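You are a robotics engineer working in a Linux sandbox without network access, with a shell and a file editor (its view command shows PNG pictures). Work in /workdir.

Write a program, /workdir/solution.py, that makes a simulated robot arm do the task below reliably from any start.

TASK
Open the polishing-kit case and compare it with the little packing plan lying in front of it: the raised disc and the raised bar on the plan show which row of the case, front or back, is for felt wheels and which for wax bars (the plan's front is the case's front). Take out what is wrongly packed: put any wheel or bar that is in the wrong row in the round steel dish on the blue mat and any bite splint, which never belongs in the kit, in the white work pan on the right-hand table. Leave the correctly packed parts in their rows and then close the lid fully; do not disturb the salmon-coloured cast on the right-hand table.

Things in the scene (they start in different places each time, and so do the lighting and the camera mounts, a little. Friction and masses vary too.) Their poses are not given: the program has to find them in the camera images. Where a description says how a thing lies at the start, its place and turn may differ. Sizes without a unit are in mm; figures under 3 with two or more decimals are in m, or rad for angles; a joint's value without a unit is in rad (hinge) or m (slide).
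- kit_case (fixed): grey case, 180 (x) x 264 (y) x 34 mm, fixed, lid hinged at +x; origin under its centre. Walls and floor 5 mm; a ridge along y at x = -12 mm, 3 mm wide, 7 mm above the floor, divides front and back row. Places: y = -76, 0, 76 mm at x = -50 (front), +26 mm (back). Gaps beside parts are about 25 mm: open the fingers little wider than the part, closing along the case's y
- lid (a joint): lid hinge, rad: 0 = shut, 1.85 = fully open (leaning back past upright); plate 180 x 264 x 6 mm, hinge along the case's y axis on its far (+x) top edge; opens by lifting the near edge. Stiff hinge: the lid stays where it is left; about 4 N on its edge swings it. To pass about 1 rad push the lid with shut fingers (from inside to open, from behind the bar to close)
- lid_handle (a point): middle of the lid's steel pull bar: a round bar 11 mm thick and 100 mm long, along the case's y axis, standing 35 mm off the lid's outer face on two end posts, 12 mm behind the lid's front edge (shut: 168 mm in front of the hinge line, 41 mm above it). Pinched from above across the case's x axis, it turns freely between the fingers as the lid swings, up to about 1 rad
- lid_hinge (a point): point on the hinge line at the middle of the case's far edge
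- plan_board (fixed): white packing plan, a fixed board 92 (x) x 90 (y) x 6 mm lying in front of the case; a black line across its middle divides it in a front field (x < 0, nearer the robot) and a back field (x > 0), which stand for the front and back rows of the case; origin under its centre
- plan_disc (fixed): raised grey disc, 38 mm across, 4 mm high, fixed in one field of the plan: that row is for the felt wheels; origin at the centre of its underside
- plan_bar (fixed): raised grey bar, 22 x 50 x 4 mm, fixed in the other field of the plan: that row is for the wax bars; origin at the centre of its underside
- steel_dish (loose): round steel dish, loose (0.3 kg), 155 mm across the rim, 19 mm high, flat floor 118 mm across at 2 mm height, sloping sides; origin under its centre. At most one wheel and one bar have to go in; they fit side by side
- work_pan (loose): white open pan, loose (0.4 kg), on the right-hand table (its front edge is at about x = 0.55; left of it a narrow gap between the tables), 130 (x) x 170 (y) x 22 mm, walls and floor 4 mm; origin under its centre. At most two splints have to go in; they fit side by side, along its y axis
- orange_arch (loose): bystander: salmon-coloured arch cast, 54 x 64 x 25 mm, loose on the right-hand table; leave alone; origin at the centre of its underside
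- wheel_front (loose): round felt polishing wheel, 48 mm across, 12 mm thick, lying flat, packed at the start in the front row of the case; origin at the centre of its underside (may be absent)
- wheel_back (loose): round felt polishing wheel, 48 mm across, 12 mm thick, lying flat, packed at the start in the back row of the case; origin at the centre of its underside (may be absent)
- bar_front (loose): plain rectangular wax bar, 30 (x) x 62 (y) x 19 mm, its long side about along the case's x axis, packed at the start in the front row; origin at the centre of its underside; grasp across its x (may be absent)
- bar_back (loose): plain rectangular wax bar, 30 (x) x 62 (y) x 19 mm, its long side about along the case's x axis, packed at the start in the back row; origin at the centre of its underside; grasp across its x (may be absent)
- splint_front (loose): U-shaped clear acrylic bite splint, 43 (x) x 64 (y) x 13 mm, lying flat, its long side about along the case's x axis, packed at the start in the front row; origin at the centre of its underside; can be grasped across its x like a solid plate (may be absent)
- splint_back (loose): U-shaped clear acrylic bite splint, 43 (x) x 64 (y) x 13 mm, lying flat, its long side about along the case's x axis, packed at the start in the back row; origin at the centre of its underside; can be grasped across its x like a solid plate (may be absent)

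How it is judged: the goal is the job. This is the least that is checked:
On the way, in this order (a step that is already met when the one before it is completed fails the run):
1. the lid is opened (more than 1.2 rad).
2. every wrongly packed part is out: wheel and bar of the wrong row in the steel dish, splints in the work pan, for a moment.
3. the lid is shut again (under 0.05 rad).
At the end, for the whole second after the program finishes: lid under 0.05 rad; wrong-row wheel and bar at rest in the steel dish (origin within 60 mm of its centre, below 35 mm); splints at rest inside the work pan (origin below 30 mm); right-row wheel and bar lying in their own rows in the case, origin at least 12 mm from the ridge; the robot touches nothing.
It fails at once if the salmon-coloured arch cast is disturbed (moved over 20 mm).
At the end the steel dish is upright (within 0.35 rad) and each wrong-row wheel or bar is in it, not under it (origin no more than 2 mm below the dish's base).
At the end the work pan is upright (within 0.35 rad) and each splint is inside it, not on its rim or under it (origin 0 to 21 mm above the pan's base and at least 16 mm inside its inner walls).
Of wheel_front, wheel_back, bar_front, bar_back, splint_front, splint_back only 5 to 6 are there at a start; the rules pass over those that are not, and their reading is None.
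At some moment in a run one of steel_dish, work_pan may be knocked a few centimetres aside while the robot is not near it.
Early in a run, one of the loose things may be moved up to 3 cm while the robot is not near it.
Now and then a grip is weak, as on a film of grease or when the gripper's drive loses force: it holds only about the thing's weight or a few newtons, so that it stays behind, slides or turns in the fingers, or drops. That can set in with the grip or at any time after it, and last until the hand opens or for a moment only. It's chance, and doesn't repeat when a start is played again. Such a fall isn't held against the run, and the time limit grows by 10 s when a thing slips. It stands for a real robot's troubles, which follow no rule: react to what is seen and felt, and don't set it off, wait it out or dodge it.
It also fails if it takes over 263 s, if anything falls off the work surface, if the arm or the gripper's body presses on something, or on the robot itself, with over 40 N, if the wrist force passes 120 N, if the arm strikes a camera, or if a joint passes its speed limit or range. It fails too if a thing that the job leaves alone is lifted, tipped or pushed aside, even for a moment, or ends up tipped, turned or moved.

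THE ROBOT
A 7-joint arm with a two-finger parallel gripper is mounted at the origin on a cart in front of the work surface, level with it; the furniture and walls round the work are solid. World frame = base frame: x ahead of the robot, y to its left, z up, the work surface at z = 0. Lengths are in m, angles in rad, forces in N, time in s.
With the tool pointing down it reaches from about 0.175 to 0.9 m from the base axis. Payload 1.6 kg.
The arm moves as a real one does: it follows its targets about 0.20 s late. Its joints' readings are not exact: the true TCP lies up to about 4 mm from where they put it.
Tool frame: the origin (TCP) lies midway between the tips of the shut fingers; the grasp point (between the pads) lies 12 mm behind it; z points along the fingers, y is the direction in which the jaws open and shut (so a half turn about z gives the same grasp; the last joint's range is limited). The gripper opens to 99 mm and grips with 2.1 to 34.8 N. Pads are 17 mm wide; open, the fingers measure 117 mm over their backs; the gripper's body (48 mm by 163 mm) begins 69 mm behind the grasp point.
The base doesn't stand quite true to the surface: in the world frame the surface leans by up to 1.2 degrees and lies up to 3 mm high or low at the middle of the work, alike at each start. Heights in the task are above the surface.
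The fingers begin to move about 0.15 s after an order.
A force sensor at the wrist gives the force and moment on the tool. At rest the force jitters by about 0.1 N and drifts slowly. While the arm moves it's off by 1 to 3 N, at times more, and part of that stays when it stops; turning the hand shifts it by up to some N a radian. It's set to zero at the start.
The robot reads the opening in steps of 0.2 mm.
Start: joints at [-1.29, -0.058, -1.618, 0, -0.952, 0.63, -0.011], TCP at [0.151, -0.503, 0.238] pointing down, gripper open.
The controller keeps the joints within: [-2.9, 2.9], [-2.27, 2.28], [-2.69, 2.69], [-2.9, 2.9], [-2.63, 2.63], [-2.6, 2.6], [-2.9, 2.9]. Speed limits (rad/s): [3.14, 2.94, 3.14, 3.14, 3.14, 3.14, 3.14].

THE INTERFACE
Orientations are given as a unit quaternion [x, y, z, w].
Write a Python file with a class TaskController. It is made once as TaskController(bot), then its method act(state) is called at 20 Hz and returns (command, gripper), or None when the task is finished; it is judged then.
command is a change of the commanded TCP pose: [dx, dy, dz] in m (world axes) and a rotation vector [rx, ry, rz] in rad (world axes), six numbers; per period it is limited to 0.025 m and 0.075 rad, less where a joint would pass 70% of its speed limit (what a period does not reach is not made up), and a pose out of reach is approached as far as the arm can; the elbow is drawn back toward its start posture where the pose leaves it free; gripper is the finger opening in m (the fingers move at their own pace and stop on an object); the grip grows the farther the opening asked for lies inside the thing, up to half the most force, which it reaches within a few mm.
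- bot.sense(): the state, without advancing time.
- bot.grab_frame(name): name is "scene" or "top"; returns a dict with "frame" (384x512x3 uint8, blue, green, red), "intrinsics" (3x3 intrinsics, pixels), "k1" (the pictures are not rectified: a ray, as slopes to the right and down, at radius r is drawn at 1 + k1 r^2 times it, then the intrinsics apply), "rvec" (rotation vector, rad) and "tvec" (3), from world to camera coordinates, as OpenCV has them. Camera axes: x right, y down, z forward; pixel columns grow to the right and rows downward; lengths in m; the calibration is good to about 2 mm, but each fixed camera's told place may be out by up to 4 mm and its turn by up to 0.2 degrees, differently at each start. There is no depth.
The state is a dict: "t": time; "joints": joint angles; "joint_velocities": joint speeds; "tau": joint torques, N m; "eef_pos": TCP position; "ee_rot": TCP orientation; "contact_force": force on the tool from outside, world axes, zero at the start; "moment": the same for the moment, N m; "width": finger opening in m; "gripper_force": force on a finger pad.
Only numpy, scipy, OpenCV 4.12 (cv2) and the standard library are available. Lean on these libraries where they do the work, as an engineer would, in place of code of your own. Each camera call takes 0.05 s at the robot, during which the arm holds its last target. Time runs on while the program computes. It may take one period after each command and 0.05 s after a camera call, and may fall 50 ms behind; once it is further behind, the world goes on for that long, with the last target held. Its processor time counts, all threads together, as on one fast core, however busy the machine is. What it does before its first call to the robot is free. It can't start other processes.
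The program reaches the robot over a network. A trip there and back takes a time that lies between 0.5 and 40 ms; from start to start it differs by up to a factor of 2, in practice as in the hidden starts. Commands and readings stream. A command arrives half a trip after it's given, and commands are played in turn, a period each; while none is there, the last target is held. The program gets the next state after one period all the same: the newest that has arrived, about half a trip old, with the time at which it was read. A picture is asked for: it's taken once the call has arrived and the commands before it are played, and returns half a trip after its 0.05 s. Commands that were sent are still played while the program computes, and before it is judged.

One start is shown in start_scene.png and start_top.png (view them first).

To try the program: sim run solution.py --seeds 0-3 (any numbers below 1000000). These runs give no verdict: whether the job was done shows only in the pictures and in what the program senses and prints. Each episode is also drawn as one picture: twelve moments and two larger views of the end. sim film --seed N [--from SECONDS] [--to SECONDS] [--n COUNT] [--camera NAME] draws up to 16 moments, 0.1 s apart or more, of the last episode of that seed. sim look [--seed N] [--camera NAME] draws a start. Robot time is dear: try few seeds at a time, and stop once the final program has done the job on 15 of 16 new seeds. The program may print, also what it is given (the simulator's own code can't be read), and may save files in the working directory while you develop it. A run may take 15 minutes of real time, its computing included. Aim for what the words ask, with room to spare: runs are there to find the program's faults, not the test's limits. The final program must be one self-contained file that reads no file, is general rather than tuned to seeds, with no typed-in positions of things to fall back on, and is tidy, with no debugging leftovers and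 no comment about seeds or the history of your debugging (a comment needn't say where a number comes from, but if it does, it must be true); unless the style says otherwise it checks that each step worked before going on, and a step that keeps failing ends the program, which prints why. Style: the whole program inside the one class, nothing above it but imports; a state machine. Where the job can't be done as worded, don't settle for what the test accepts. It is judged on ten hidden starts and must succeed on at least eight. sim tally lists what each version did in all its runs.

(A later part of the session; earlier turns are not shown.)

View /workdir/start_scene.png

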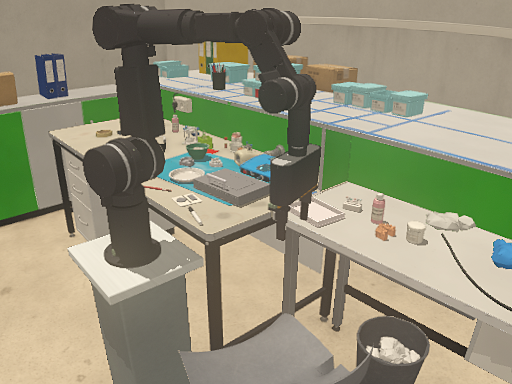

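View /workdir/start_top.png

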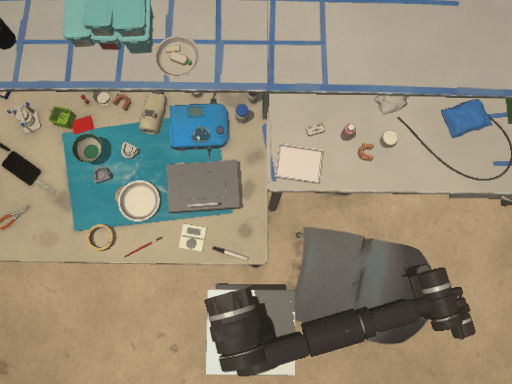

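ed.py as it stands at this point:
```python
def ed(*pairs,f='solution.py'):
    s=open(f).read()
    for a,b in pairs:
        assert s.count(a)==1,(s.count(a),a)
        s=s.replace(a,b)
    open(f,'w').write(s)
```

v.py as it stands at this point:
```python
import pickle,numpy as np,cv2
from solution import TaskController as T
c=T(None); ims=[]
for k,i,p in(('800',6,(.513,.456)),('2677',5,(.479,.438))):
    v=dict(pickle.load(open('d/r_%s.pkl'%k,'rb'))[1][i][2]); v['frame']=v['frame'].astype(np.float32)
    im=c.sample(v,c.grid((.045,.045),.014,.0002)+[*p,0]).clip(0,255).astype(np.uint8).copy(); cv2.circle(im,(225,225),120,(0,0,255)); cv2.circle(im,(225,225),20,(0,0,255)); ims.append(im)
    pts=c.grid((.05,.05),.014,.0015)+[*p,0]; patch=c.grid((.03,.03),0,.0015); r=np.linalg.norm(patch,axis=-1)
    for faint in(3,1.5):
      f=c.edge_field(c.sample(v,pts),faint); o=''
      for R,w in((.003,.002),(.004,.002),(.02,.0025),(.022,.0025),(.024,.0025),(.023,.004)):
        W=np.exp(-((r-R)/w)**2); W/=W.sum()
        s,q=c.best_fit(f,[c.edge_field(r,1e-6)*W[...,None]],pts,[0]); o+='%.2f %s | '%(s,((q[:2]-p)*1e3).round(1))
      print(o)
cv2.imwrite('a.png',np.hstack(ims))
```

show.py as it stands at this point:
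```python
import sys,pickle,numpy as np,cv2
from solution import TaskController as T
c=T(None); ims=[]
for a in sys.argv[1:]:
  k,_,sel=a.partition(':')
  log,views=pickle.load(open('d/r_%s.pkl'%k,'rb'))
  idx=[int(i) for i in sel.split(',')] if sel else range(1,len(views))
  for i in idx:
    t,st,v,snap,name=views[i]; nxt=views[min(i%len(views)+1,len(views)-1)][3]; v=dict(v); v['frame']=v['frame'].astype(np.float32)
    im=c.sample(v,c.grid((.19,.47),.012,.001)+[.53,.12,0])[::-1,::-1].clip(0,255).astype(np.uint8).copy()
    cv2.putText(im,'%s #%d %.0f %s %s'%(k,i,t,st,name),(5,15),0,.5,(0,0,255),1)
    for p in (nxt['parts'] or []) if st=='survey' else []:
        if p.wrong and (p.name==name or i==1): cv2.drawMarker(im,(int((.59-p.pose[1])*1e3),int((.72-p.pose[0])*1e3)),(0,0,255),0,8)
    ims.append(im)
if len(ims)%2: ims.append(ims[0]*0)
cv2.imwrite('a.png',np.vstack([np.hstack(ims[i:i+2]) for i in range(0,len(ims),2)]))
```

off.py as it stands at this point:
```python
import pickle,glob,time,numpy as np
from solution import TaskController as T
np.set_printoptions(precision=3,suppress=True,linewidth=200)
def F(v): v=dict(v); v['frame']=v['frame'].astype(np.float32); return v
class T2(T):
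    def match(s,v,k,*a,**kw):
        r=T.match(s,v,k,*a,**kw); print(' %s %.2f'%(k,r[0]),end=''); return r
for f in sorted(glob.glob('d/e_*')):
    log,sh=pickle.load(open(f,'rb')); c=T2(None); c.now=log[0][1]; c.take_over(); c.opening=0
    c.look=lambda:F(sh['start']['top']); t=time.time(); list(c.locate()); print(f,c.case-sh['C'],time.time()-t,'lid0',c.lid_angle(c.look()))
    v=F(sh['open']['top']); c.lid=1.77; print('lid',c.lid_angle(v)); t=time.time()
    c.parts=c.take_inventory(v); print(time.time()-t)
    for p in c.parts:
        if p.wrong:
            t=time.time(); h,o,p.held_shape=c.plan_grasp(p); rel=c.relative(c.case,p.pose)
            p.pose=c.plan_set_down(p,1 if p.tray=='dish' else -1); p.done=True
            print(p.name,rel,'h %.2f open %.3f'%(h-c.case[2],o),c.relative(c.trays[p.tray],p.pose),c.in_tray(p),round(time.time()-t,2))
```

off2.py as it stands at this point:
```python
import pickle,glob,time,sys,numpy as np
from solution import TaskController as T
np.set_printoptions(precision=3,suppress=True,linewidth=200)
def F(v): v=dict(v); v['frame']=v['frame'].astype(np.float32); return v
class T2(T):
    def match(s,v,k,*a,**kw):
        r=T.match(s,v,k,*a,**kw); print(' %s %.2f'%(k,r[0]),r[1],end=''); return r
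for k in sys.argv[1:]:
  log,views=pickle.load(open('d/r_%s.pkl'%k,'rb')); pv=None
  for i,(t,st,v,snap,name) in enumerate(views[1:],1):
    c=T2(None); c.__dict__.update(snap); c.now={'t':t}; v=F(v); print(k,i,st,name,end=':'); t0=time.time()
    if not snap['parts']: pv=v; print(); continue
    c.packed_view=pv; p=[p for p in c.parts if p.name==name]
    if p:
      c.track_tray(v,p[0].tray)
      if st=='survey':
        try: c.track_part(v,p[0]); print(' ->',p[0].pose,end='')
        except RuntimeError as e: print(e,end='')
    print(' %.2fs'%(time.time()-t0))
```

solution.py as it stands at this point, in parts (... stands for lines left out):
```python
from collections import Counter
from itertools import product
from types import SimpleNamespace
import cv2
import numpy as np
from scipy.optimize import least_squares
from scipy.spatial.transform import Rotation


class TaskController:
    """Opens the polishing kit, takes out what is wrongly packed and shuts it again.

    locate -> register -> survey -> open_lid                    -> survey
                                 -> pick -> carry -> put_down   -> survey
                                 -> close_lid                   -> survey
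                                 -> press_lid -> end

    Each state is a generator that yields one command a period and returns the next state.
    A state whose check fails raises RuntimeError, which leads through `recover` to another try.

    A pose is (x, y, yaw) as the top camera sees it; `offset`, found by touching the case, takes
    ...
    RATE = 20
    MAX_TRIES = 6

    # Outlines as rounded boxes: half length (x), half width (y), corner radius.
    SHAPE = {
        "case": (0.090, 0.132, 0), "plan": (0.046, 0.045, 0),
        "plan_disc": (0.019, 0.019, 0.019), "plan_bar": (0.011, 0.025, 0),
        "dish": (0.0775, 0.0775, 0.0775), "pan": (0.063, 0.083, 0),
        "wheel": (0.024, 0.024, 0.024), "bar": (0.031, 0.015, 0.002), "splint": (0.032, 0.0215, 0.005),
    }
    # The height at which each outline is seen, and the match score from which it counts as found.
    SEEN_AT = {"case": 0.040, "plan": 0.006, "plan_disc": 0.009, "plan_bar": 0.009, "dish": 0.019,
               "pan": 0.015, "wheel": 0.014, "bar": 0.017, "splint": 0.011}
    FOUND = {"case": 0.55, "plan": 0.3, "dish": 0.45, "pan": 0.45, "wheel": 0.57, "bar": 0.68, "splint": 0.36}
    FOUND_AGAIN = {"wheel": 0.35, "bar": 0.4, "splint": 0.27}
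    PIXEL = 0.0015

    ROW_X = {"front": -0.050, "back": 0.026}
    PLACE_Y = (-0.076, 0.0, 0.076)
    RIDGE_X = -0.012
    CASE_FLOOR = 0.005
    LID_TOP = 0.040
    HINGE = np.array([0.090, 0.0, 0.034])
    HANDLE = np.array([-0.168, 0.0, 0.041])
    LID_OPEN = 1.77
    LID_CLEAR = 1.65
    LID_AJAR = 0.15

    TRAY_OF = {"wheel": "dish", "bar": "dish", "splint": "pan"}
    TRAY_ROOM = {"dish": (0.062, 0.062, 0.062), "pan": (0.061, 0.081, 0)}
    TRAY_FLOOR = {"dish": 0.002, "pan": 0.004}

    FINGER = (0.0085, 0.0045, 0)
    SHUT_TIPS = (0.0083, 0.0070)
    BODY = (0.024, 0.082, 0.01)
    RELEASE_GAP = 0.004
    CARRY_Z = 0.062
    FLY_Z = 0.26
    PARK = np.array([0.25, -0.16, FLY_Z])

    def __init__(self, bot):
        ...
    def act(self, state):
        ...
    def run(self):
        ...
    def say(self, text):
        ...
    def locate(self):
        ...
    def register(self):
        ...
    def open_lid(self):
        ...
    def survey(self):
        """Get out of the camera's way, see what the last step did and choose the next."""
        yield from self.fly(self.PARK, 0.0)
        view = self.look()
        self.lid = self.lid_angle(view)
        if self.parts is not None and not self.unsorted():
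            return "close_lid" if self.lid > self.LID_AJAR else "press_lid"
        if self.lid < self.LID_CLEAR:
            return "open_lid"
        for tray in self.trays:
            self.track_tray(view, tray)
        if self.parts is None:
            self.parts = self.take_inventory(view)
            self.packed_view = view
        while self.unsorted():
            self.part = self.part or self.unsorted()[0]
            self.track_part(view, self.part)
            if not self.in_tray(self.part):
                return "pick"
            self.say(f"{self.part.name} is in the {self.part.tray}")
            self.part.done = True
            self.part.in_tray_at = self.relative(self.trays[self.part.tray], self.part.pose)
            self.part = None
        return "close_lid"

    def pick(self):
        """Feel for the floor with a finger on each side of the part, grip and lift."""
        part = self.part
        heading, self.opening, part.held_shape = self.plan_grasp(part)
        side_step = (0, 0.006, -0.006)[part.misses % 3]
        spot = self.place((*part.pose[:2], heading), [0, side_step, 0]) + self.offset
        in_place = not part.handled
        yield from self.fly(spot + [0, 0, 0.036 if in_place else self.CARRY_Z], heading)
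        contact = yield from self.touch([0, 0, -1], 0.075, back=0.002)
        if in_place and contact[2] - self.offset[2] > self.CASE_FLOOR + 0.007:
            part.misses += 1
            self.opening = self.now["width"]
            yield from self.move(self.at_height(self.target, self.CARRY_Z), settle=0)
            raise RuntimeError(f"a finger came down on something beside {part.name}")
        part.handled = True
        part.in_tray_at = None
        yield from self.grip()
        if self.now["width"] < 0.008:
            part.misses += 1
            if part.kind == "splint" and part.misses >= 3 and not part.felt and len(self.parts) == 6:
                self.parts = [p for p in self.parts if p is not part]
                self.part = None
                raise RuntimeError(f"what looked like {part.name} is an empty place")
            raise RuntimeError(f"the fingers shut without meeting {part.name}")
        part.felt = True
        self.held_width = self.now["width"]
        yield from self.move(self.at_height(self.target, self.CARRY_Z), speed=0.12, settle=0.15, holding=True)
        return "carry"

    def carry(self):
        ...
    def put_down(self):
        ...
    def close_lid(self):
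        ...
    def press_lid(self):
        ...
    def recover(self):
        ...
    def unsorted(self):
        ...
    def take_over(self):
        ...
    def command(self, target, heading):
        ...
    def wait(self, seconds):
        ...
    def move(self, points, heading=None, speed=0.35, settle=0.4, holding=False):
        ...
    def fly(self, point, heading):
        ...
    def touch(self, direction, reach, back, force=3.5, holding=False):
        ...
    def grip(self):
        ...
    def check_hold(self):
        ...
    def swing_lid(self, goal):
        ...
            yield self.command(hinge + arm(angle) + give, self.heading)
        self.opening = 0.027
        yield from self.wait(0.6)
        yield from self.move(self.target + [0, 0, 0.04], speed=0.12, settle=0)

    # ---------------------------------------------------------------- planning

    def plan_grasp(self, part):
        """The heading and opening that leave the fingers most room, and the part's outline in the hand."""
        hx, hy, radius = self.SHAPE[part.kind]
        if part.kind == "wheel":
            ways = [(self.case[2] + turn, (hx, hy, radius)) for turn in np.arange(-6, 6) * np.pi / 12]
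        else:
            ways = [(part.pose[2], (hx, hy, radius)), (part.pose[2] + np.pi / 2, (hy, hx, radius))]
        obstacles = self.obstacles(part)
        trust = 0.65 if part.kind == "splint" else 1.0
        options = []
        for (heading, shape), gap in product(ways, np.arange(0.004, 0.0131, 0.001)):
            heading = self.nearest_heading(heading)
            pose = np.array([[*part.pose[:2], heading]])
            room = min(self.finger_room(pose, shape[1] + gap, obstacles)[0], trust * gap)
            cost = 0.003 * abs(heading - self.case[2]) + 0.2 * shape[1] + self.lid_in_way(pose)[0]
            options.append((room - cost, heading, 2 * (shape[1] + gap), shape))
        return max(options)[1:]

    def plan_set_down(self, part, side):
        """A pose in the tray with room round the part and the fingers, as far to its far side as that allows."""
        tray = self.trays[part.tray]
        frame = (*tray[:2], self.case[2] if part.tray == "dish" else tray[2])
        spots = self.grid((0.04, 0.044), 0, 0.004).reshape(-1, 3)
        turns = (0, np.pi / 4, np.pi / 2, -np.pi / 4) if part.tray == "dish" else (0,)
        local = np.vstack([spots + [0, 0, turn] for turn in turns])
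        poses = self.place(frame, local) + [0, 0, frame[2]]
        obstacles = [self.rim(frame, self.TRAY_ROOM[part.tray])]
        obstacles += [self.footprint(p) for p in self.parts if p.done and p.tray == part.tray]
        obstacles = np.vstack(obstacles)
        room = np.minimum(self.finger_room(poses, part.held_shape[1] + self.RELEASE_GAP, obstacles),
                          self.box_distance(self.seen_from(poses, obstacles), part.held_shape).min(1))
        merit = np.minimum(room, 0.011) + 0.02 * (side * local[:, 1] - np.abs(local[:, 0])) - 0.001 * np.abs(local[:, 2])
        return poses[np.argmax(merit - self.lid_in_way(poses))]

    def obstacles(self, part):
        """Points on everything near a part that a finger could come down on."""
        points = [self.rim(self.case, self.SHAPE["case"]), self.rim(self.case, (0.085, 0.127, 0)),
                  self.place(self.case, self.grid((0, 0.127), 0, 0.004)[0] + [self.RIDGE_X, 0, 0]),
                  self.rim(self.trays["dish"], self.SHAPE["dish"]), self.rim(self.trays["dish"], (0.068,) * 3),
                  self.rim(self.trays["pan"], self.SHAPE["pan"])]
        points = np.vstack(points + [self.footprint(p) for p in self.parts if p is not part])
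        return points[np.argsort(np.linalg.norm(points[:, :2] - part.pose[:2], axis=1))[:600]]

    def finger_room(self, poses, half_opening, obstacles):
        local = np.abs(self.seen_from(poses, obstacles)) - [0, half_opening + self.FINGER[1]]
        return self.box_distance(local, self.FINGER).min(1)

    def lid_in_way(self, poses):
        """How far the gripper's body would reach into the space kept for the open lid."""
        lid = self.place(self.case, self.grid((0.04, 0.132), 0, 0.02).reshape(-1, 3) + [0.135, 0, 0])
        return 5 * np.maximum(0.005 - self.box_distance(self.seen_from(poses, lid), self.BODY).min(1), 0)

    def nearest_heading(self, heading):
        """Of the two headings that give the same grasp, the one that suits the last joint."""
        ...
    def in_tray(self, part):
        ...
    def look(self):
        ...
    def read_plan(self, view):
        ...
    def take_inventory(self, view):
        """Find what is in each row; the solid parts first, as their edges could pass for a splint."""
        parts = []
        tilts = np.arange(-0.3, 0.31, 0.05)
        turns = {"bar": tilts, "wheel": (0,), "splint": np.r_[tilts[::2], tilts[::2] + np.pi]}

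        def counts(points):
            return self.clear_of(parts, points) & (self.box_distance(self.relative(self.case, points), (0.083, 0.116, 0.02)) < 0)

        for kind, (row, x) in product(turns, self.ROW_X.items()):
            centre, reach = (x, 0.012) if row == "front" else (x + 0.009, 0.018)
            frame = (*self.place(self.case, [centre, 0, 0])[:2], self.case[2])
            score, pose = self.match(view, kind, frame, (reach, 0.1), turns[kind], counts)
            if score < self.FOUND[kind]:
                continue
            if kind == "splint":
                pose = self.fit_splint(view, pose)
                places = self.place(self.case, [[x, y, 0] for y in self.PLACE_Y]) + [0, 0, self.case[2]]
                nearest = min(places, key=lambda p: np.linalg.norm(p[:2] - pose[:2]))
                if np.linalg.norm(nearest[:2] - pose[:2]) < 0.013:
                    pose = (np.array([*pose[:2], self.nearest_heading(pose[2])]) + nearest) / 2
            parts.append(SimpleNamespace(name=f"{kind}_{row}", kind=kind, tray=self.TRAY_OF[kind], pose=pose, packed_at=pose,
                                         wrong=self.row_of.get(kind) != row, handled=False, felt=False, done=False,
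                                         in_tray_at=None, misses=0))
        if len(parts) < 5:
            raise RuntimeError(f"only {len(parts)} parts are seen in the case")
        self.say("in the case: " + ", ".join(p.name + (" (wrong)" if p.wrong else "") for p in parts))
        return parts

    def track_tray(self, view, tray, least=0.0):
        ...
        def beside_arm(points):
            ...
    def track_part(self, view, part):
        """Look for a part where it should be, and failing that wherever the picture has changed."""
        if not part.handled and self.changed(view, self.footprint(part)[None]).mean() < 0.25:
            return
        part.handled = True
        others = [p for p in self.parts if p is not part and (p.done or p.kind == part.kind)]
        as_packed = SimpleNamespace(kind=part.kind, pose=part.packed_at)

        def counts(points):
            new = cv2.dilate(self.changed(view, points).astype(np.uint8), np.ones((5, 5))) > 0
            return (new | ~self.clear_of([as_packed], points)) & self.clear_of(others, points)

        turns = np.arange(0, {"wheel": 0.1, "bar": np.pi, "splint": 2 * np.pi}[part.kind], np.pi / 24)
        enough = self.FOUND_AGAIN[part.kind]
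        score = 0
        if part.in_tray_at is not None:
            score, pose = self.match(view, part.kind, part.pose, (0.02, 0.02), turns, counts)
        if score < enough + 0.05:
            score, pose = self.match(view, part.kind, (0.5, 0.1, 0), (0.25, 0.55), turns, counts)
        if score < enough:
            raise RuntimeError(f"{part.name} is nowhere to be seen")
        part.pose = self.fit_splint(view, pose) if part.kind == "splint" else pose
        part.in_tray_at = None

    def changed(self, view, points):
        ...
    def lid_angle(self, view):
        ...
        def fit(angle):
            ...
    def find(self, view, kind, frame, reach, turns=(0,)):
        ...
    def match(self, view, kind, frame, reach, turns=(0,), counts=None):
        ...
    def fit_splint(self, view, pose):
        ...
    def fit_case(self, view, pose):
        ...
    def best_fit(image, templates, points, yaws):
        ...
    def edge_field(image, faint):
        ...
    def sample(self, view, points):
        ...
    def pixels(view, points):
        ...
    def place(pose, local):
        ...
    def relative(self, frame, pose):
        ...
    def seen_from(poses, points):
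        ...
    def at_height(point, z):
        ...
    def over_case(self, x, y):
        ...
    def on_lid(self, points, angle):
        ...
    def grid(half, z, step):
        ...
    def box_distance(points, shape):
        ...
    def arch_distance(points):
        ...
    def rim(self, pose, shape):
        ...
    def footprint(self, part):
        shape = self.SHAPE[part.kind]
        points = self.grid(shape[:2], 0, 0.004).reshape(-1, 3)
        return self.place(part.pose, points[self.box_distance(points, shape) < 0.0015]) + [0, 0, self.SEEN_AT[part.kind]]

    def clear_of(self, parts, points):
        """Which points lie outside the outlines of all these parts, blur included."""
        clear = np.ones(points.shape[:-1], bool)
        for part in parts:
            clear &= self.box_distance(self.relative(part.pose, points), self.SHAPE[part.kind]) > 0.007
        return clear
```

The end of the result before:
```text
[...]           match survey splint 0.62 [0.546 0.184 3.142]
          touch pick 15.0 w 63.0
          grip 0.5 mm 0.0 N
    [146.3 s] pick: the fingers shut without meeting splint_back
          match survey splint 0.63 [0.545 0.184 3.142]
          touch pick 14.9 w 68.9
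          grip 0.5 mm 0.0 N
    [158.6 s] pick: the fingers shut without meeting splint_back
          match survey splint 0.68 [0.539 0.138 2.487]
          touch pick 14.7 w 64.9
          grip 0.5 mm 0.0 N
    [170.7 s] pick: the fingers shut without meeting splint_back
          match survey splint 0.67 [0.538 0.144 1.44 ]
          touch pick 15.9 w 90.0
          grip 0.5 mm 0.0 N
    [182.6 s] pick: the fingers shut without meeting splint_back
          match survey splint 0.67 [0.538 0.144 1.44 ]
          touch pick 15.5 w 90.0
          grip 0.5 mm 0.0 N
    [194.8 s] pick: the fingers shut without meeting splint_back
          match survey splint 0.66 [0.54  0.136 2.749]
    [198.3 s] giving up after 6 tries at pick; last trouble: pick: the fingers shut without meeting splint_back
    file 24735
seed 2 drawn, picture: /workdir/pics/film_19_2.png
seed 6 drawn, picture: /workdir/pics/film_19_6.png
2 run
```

```bash
cd /workdir; cat > z.py <<'E'
import sys,pickle,numpy as np,cv2
from solution import TaskController as T
c=T(None); ims=[]
for a in sys.argv[1:]:
  k,_,sel=a.partition(':')
  log,views=pickle.load(open('d/r_%s.pkl'%k,'rb'))
  for i,(t,st,v,snap,name) in enumerate(views):
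    lo,hi=map(float,sel.split('-'))
    if st!='survey' or not lo<t<hi: continue
    nxt=views[min(i+1,len(views)-1)][3]; v=dict(v); v['frame']=v['frame'].astype(np.float32)
    im=c.sample(v,c.place(snap['case'],c.grid((.11,.15),.012,.0005)))[::-1,::-1].clip(0,255).astype(np.uint8).copy()
    cv2.putText(im,'%s #%d %.0f %s'%(k,i,t,name),(5,15),0,.5,(0,0,255),1); ims.append(im)
while len(ims)%3: ims.append(ims[0]*0)
cv2.imwrite('a.png',np.vstack([np.hstack(ims[i:i+3]) for i in range(0,len(ims),3)]))
E
python3 z.py 9447:30-70 24735:30-40 24735:130-200
```

View /workdir/a.png

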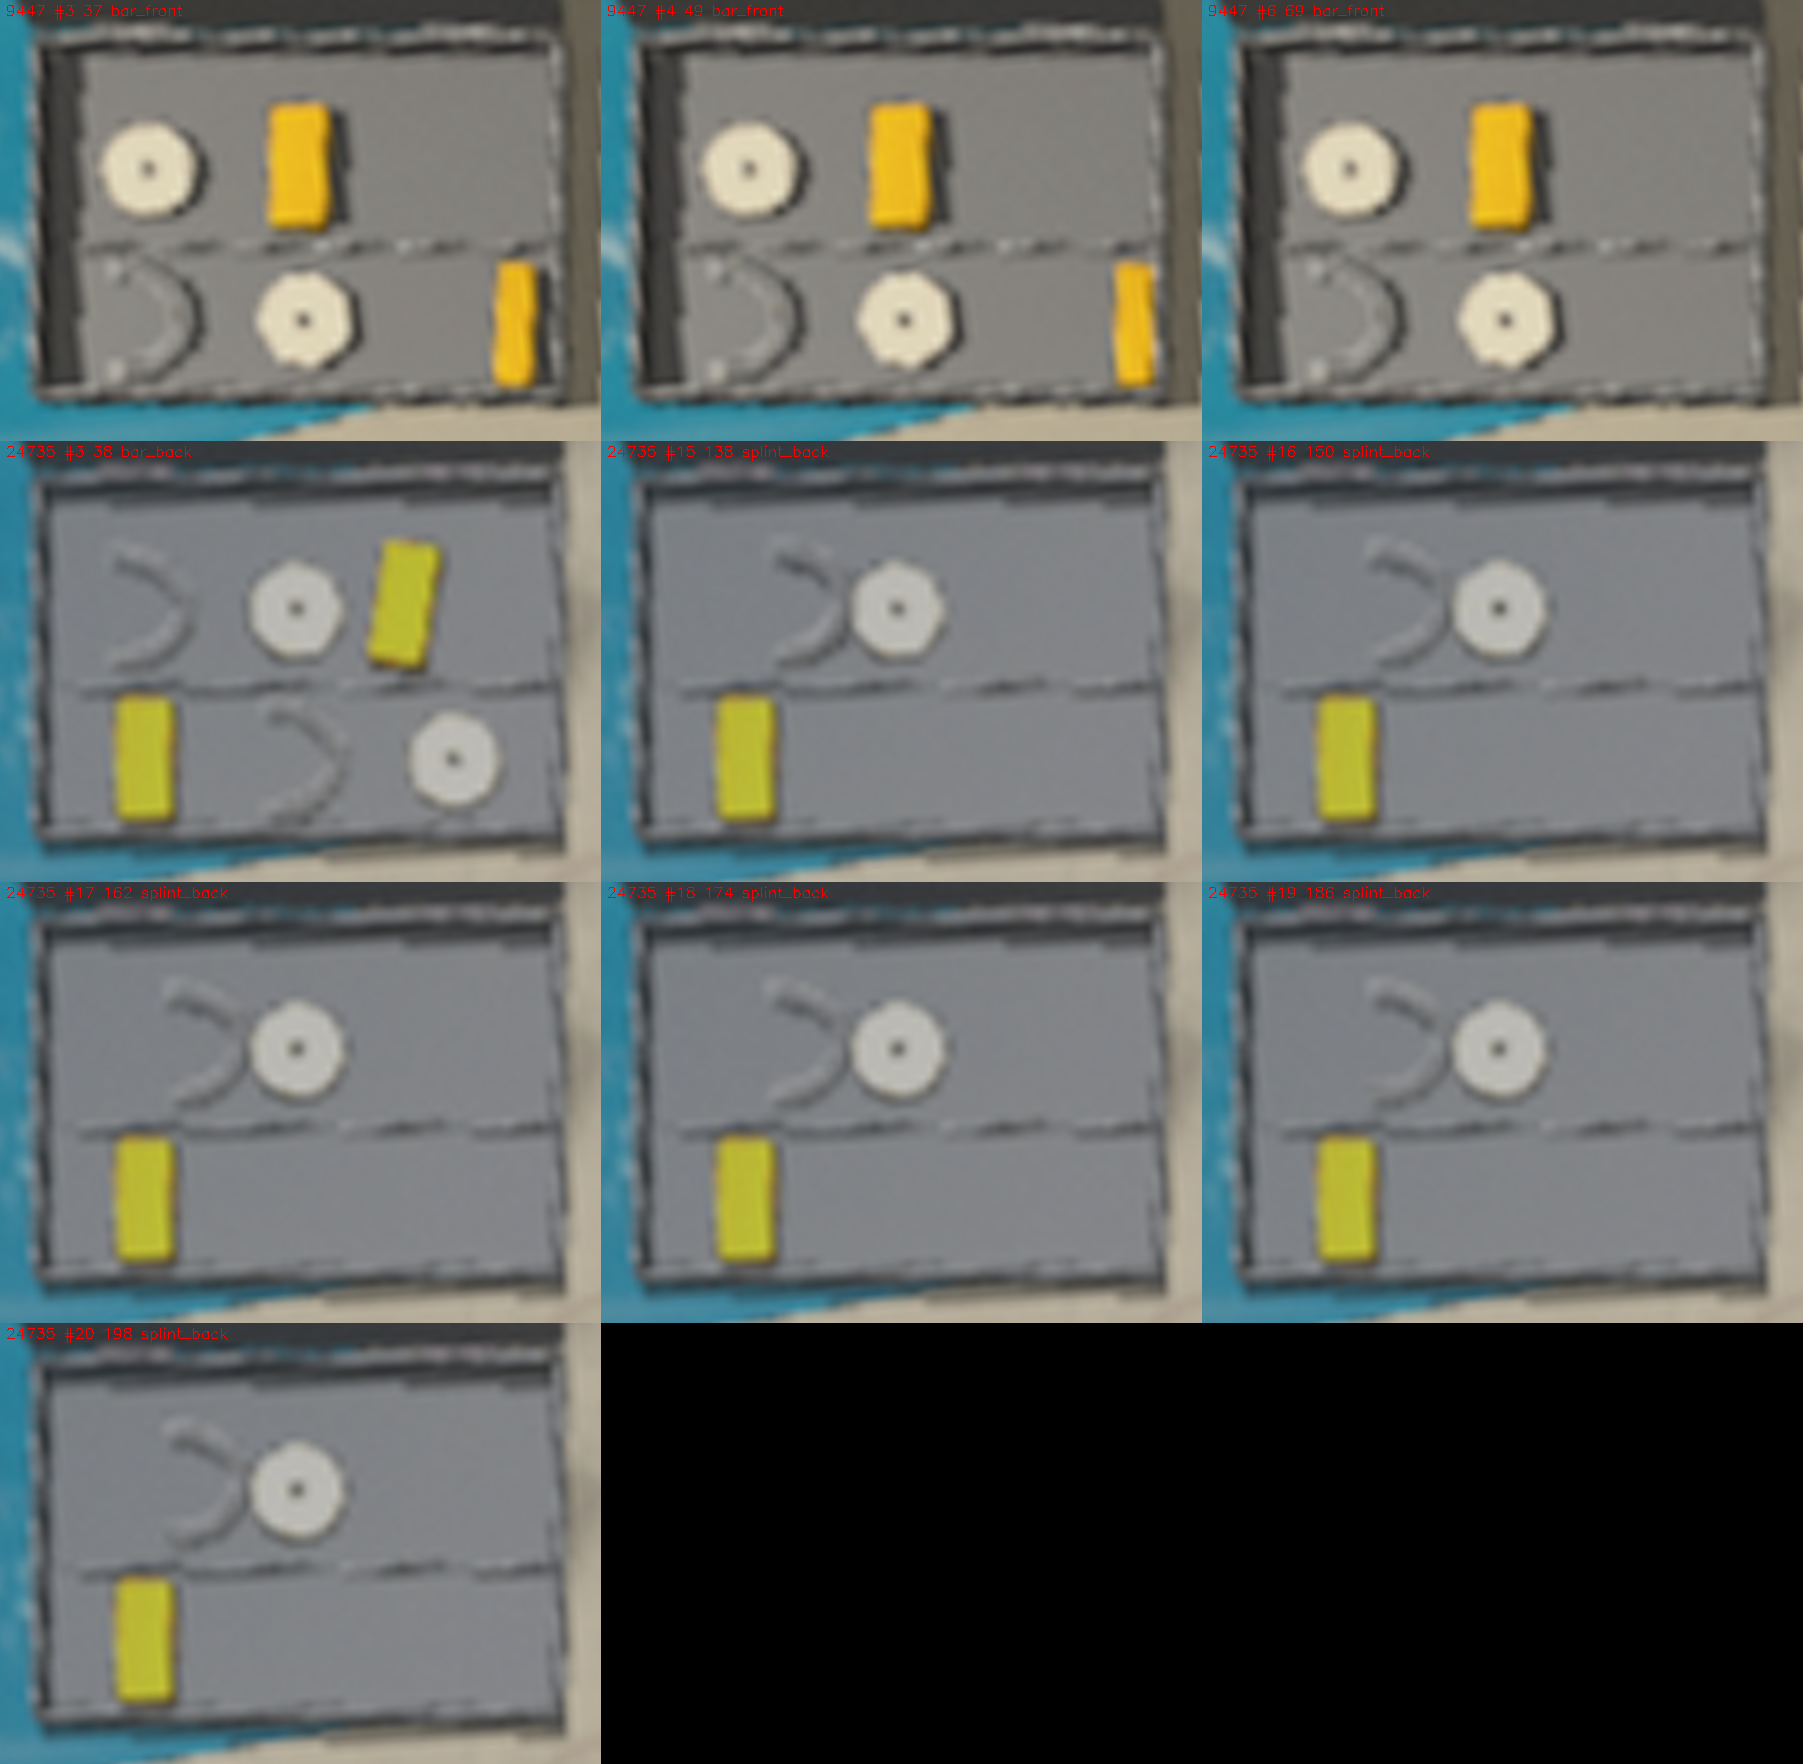

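```bash
cd /workdir; python3 - <<'E'
from ed import ed
s=open('solution.py').read()
cut=lambda a,b:s[s.index(a):s.index(b)]
ed((cut('    def plan_grasp(','    def plan_set_down('),
'''    def plan_grasp(self, part, obstacles, centre):
        """Room left for the fingers, heading, opening and outline in the hand of the best grasp at `centre`."""
        hx, hy, radius = self.SHAPE[part.outline]
        if part.kind == "wheel":
            ways = [(self.case[2] + turn, (hx, hy, radius)) for turn in np.arange(-4, 4) * np.pi / 8]
        else:
            ways = [(part.pose[2], (hx, hy, radius)), (part.pose[2] + np.pi / 2, (hy, hx, radius))]
        trust = 0.65 if part.kind == "splint" else 1.0
        options = []
        for heading, shape in ways:
            heading = self.nearest_heading(heading)
            pose = np.array([[*centre[:2], heading]])
            gaps = np.arange(0.004, 0.0131, 0.001)
            local = self.seen_from(pose, obstacles)
            rooms = np.minimum([self.finger_room(local, shape[1] + gap)[0] for gap in gaps], trust * gaps)
            room = rooms.max() - self.lid_in_way(pose)[0]
            merit = min(room, 0.005) + 0.2 * room - 0.001 * abs(heading - self.case[2]) - 0.05 * shape[1]
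            options.append((merit, room, heading, 2 * (shape[1] + gaps[rooms.argmax()]), shape))
        return max(options)[1:]

    def plan_slide(self, part):
        """A short, free slide that makes room for the fingers, or None if it is not needed or would not help."""
        obstacles = self.obstacles(part)
        room = self.plan_grasp(part, obstacles, part.pose)[0]
        if room > 0.003 or part.slides >= 2:
            return None
        best, merit = None, room + 0.001
        for length, angle in product((0.015, 0.025, 0.04), np.arange(12) * np.pi / 6):
            slide = self.place((0, 0, self.case[2] + angle), [length, 0, 0])
            way = part.pose + np.linspace(0, 1, 6)[:, None] * slide
            clearance = self.box_distance(self.seen_from(way, obstacles), self.SHAPE[part.outline]).min(1)
            if clearance.min() > min(clearance[0], 0.003) - 0.001:
                gain = min(self.plan_grasp(part, obstacles, way[-1])[0], 0.007) - 0.03 * length
                if gain > merit:
                    best, merit = slide, gain
        return best

'''),
(cut('        obstacles = np.vstack(obstacles)\n','        merit = np.minimum(room, 0.011)'),
'''        around = self.seen_from(poses, np.vstack(obstacles))
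        room = np.minimum(self.finger_room(around, part.held_shape[1] + self.RELEASE_GAP),
                          self.box_distance(around, part.held_shape).min(1))
'''),
(cut('    def obstacles(','    def lid_in_way('),
'''    def obstacles(self, part):
        """Points on the things near a part that could stop a finger, leaving out any that it lies on."""
        things = [np.vstack([self.rim(self.case, self.SHAPE["case"]), self.rim(self.case, (0.085, 0.127, 0))]),
                  self.place(self.case, self.grid((0, 0.127), 0, 0.004)[0] + [self.RIDGE_X, 0, 0]),
                  self.rim(self.trays["dish"], self.SHAPE["dish"]), self.rim(self.trays["pan"], self.SHAPE["pan"])]
        things += [self.footprint(p) for p in self.parts if p is not part]
        distances = [self.box_distance(self.relative(part.pose, t), self.SHAPE[part.outline]) for t in things]
        near = [t[d < 0.08] for t, d in zip(things, distances) if d.min() > -0.008]
        return np.vstack([*near, part.pose + [1, 0, 0]])

    def finger_room(self, obstacles, half_opening):
        """Distance from the strip that the closing fingers sweep to obstacles given in the hand's frame."""
        return self.box_distance(obstacles, (self.PAD_WIDTH / 2, half_opening + self.FINGER_THICKNESS, 0)).min(1)

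'''),
('    FINGER = (0.0085, 0.0045, 0)\n','    PAD_WIDTH = 0.017\n    FINGER_THICKNESS = 0.009\n'),
('heading, self.opening, part.held_shape = self.plan_grasp(part)','_, heading, self.opening, part.held_shape = self.plan_grasp(part, self.obstacles(part), part.pose)'),
('''                return "pick"
''','''                self.slide = self.plan_slide(self.part) if self.part.handled else None
                return "pick" if self.slide is None else "slide_free"
'''),
('''    def pick(self):
''','''    def slide_free(self):
        """Draw a part that has fallen against something into the open, with the fingertips on top of it."""
        part = self.part
        part.slides += 1
        self.opening = 0.0
        yield from self.fly(self.at_height(part.pose + self.offset, self.CARRY_Z), self.case[2])
        free = self.now["contact_force"][2]
        yield from self.touch([0, 0, -1], 0.075, back=-0.0005)
        periods = round(np.linalg.norm(self.slide) / 0.02 * self.RATE)
        for _ in range(periods):
            rise = 3e-5 * (self.now["contact_force"][2] - free - 5.0)
            yield self.command(self.target + self.slide / periods + [0, 0, rise], self.heading)
        yield from self.wait(0.25)
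        yield from self.move(self.at_height(self.target, self.CARRY_Z), speed=0.12, settle=0)
        return "survey"

    def pick(self):
'''),
('''                                 -> close_lid ''','''                                 -> slide_free                  -> survey
                                 -> close_lid '''),
('''"splint": (0.032, 0.0215, 0.005),
''','''"splint": (0.032, 0.0215, 0.005),
        "bar_on_edge": (0.031, 0.0095, 0.002),
'''),
('"bar": 0.017, "splint"','"bar": 0.017, "bar_on_edge": 0.022, "splint"'),
(cut('            parts.append(SimpleNamespace(','        if len(parts) < 5'),
'''            parts.append(SimpleNamespace(
                name=f"{kind}_{row}", kind=kind, outline=kind, tray=self.TRAY_OF[kind], wrong=self.row_of.get(kind) != row,
                pose=pose, packed_at=pose, in_tray_at=None, handled=False, felt=False, done=False, misses=0, slides=0))
'''),
('(p.done or p.kind == part.kind)]','(p.done or part.kind in (p.kind, "splint"))]'),
('SimpleNamespace(kind=part.kind, pose','SimpleNamespace(outline=part.kind, pose'),
(cut('        enough = self.FOUND_AGAIN','        if score < enough:'),
'''        outlines = ("bar", "bar_on_edge") if part.kind == "bar" else (part.kind,)
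        areas = [((0.5, 0.1, 0), (0.25, 0.55))]
        if part.in_tray_at is not None:
            areas.insert(0, (part.pose, (0.02, 0.02)))
        enough = self.FOUND_AGAIN[part.kind]
        for area in areas:
            fits = [(*self.match(view, outline, *area, turns, counts), outline) for outline in outlines]
            score, pose, outline = max(fits, key=lambda fit: fit[0])
            if score > enough + 0.05:
                break
'''),
('''else pose
        part.in_tray_at = None
''','''else pose
        part.outline = outline
        part.in_tray_at = None
'''),
('        shape = self.SHAPE[part.kind]\n        points = self.grid(shape[:2], 0, 0.004)','        shape = self.SHAPE[part.outline]\n        points = self.grid(shape[:2], 0, 0.004)'),
('self.SHAPE[part.kind]) > 0.007','self.SHAPE[part.outline]) > 0.007'),
)
ed(("survey pick","survey slide_free pick"),f='harness.txt')
ed(("c.plan_grasp(p);","c.plan_grasp(p,c.obstacles(p),p.pose)[1:];"),f='off.py')
ed(("    c.packed_view=pv;","    for q in c.parts: q.__dict__.setdefault('outline',q.kind); q.slides=0\n    c.packed_view=pv;"),("p[0].pose,end='')","p[0].pose,p[0].outline,'GRASP',np.array(c.plan_grasp(p[0],c.obstacles(p[0]),p[0].pose)[:3]),'SLIDE',c.plan_slide(p[0]),end='')"),("print(' %s %.2f'%(k,r[0]),r[1],end='')","print(' %s %.2f'%(k,r[0]),end='')"),f='off2.py')
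E
python3 off.py | grep True; python3 off2.py 9447 24735 104| grep 'survey'
```

```text
bar_front [-0.049 -0.002 -0.   ] h -0.00 open 0.054 [ 0.002  0.02  -0.124] True 0.06
splint_front [-0.052  0.073  0.1  ] h 0.10 open 0.069 [ 0.    -0.032  0.   ] True 0.03
splint_back [ 0.025  0.076 -0.025] h -0.02 open 0.067 [0.    0.036 0.   ] True 0.04
bar_back [0.024 0.076 0.05 ] h 0.05 open 0.056 [-0.001  0.02   0.027] True 0.06
wheel_front [-0.05   0.076  0.   ] h -0.00 open 0.066 [ 0.001 -0.028  1.597] True 0.12
splint_front [-0.05  -0.077  0.05 ] h 0.05 open 0.067 [-0.    -0.032  0.   ] True 0.03
splint_back [ 0.025  0.    -0.   ] h -0.00 open 0.067 [-0.     0.036  0.   ] True 0.05
bar_back [ 0.026 -0.073  0.05 ] h 0.05 open 0.056 [ 0.001  0.02  -0.034] True 0.06
wheel_front [-0.05  -0.076  0.   ] h -0.00 open 0.066 [-0.001 -0.028  1.536] True 0.11
splint_front [-0.052 -0.001  0.05 ] h 0.05 open 0.069 [-0.    -0.032  0.   ] True 0.03
splint_back [ 0.025  0.076 -0.05 ] h -0.05 open 0.067 [-0.     0.036  0.   ] True 0.05
bar_front [-0.05  -0.001 -0.   ] h -0.00 open 0.056 [-0.003  0.02   0.138] True 0.06
wheel_back [0.025 0.003 0.   ] h -0.00 open 0.070 [ 0.004 -0.028  1.708] True 0.11
splint_front [-0.048  0.079 -0.   ] h -0.00 open 0.065 [ 0.    -0.032  0.   ] True 0.03
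splint_back [ 0.028 -0.075 -0.   ] h -0.00 open 0.069 [-0.     0.036  0.   ] True 0.04
bar_front [-0.05   0.075  0.05 ] h 0.05 open 0.056 [ 0.001  0.02  -0.065] True 0.05
wheel_back [0.025 0.    0.   ] h 0.00 open 0.072 [-0.002 -0.028  1.505] True 0.1
splint_front [-0.053  0.    -0.05 ] h -0.05 open 0.069 [ 0.    -0.032  0.   ] True 0.03
splint_back [ 0.025 -0.076 -0.   ] h -0.00 open 0.067 [0.    0.036 0.   ] True 0.04
bar_front [-0.049 -0.075 -0.   ] h -0.00 open 0.056 [ 0.002  0.02  -0.121] True 0.06
wheel_back [0.026 0.075 0.   ] h -0.00 open 0.066 [-0.003 -0.028  1.449] True 0.1
splint_front [-0.051  0.072 -0.15 ] h -0.15 open 0.065 [ 0.    -0.032  0.   ] True 0.02
9447 1 survey None:
9447 3 survey bar_front: dish 0.92 bar 0.71 bar_on_edge 0.90 -> [0.452 0.1   3.011] bar_on_edge GRASP [-0.003 -0.131  0.027] SLIDE [0.009 0.012 0.   ] 1.34s
9447 4 survey bar_front: dish 0.91 bar 0.51 bar_on_edge 0.91 -> [0.451 0.09  3.011] bar_on_edge GRASP [-0.008 -0.131  0.027] SLIDE [0.003 0.025 0.   ] 1.38s
9447 6 survey bar_front: dish 0.92 bar 0.71 bar_on_edge 0.82 -> [ 0.477  0.494 -0.12 ] bar_on_edge GRASP [ 0.013 -0.12   0.045] SLIDE None 0.13s
9447 8 survey wheel_back: dish 0.91 wheel 0.88 -> [0.525 0.391 0.   ] wheel GRASP [ 0.012 -0.905  0.072] SLIDE None 0.25s
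9447 10 survey wheel_back: dish 0.92 wheel 0.61 -> [0.471 0.444 1.451] wheel GRASP [0.013 1.451 0.074] SLIDE None 0.07s
9447 12 survey splint_front: pan 0.74 splint 0.63 -> [ 0.552 -0.022  3.18 ] splint GRASP [0.008 0.038 0.069] SLIDE None 1.65s
9447 14 survey splint_front: pan 0.74 splint 0.70 -> [ 0.604 -0.243  3.242] splint GRASP [0.008 0.1   0.067] SLIDE None 0.23s
9447 15 survey None: 0.00s
24735 1 survey None:
24735 3 survey bar_back: dish 0.92 bar 0.86 bar_on_edge 0.66 -> [0.543 0.088 3.011] bar GRASP [ 0.001 -0.131  0.038] SLIDE [-0.001 -0.015  0.   ] 1.55s
24735 5 survey bar_back: dish 0.92 bar 0.86 bar_on_edge 0.63 -> [ 0.507  0.478 -0.035] bar GRASP [ 0.013 -0.035  0.056] SLIDE None 0.14s
24735 7 survey wheel_front: dish 0.92 wheel 0.92 -> [0.488 0.354 0.   ] wheel GRASP [0.013 1.143 0.074] SLIDE None 0.28s
24735 9 survey wheel_front: dish 0.92 wheel 0.66 -> [0.507 0.432 1.535] wheel GRASP [0.013 1.535 0.074] SLIDE None 0.07s
24735 11 survey splint_front: pan 0.78 splint 0.65 -> [ 0.555 -0.049  2.98 ] splint GRASP [ 0.008 -0.162  0.069] SLIDE None 1.71s
24735 13 survey splint_front: pan 0.78 splint 0.68 -> [ 0.624 -0.328  3.042] splint GRASP [ 0.008 -0.1    0.069] SLIDE None 0.22s
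24735 15 survey splint_back: pan 0.78 splint 0.48 -> [0.544 0.184 3.192] splint GRASP [-0.008  0.05   0.051] SLIDE [0.021 0.034 0.   ] 1.69s
24735 16 survey splint_back: pan 0.78 splint 0.48 -> [0.546 0.187 3.142] splint GRASP [-0.007  0.     0.051] SLIDE [0.001 0.025 0.   ] 1.64s
24735 17 survey splint_back: pan 0.78 splint 0.48 -> [0.546 0.185 3.192] splint GRASP [-0.008  0.05   0.051] SLIDE [0.021 0.034 0.   ] 1.60s
24735 18 survey splint_back: pan 0.78 splint 0.47 -> [0.548 0.188 3.111] splint GRASP [-0.008 -0.031  0.051] SLIDE [0.001 0.025 0.   ] 1.66s
24735 19 survey splint_back: pan 0.78 splint 0.48 -> [0.546 0.185 3.192] splint GRASP [-0.008  0.05   0.051] SLIDE [0.021 0.034 0.   ] 1.71s
24735 20 survey splint_back: pan 0.78 splint 0.47 -> [0.546 0.187 3.211] splint GRASP [-0.008  0.069  0.051] SLIDE [0.001 0.025 0.   ] 1.76s
104 1 survey None:
104 2 survey None:
104 4 survey bar_front: dish 0.91 bar 0.85 bar_on_edge 0.61 -> [0.495 0.382 0.131] bar GRASP [0.008 1.702 0.08 ] SLIDE None 1.50s
104 6 survey bar_front: dish 0.93 bar 0.88 bar_on_edge 0.63 -> [0.47  0.469 1.447] bar GRASP [ 0.013 -0.124  0.088] SLIDE None 0.13s
104 8 survey splint_front: pan 0.77 splint 0.73 -> [ 0.62  -0.229  3.161] splint GRASP [0.008 0.019 0.069] SLIDE None 0.22s
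104 10 survey splint_back: pan 0.78 splint 0.75 -> [ 0.625 -0.165  3.242] splint GRASP [0.006 0.1   0.061] SLIDE None 0.22s
104 11 survey None: 0.00s
104 12 survey None: 0.00s
```

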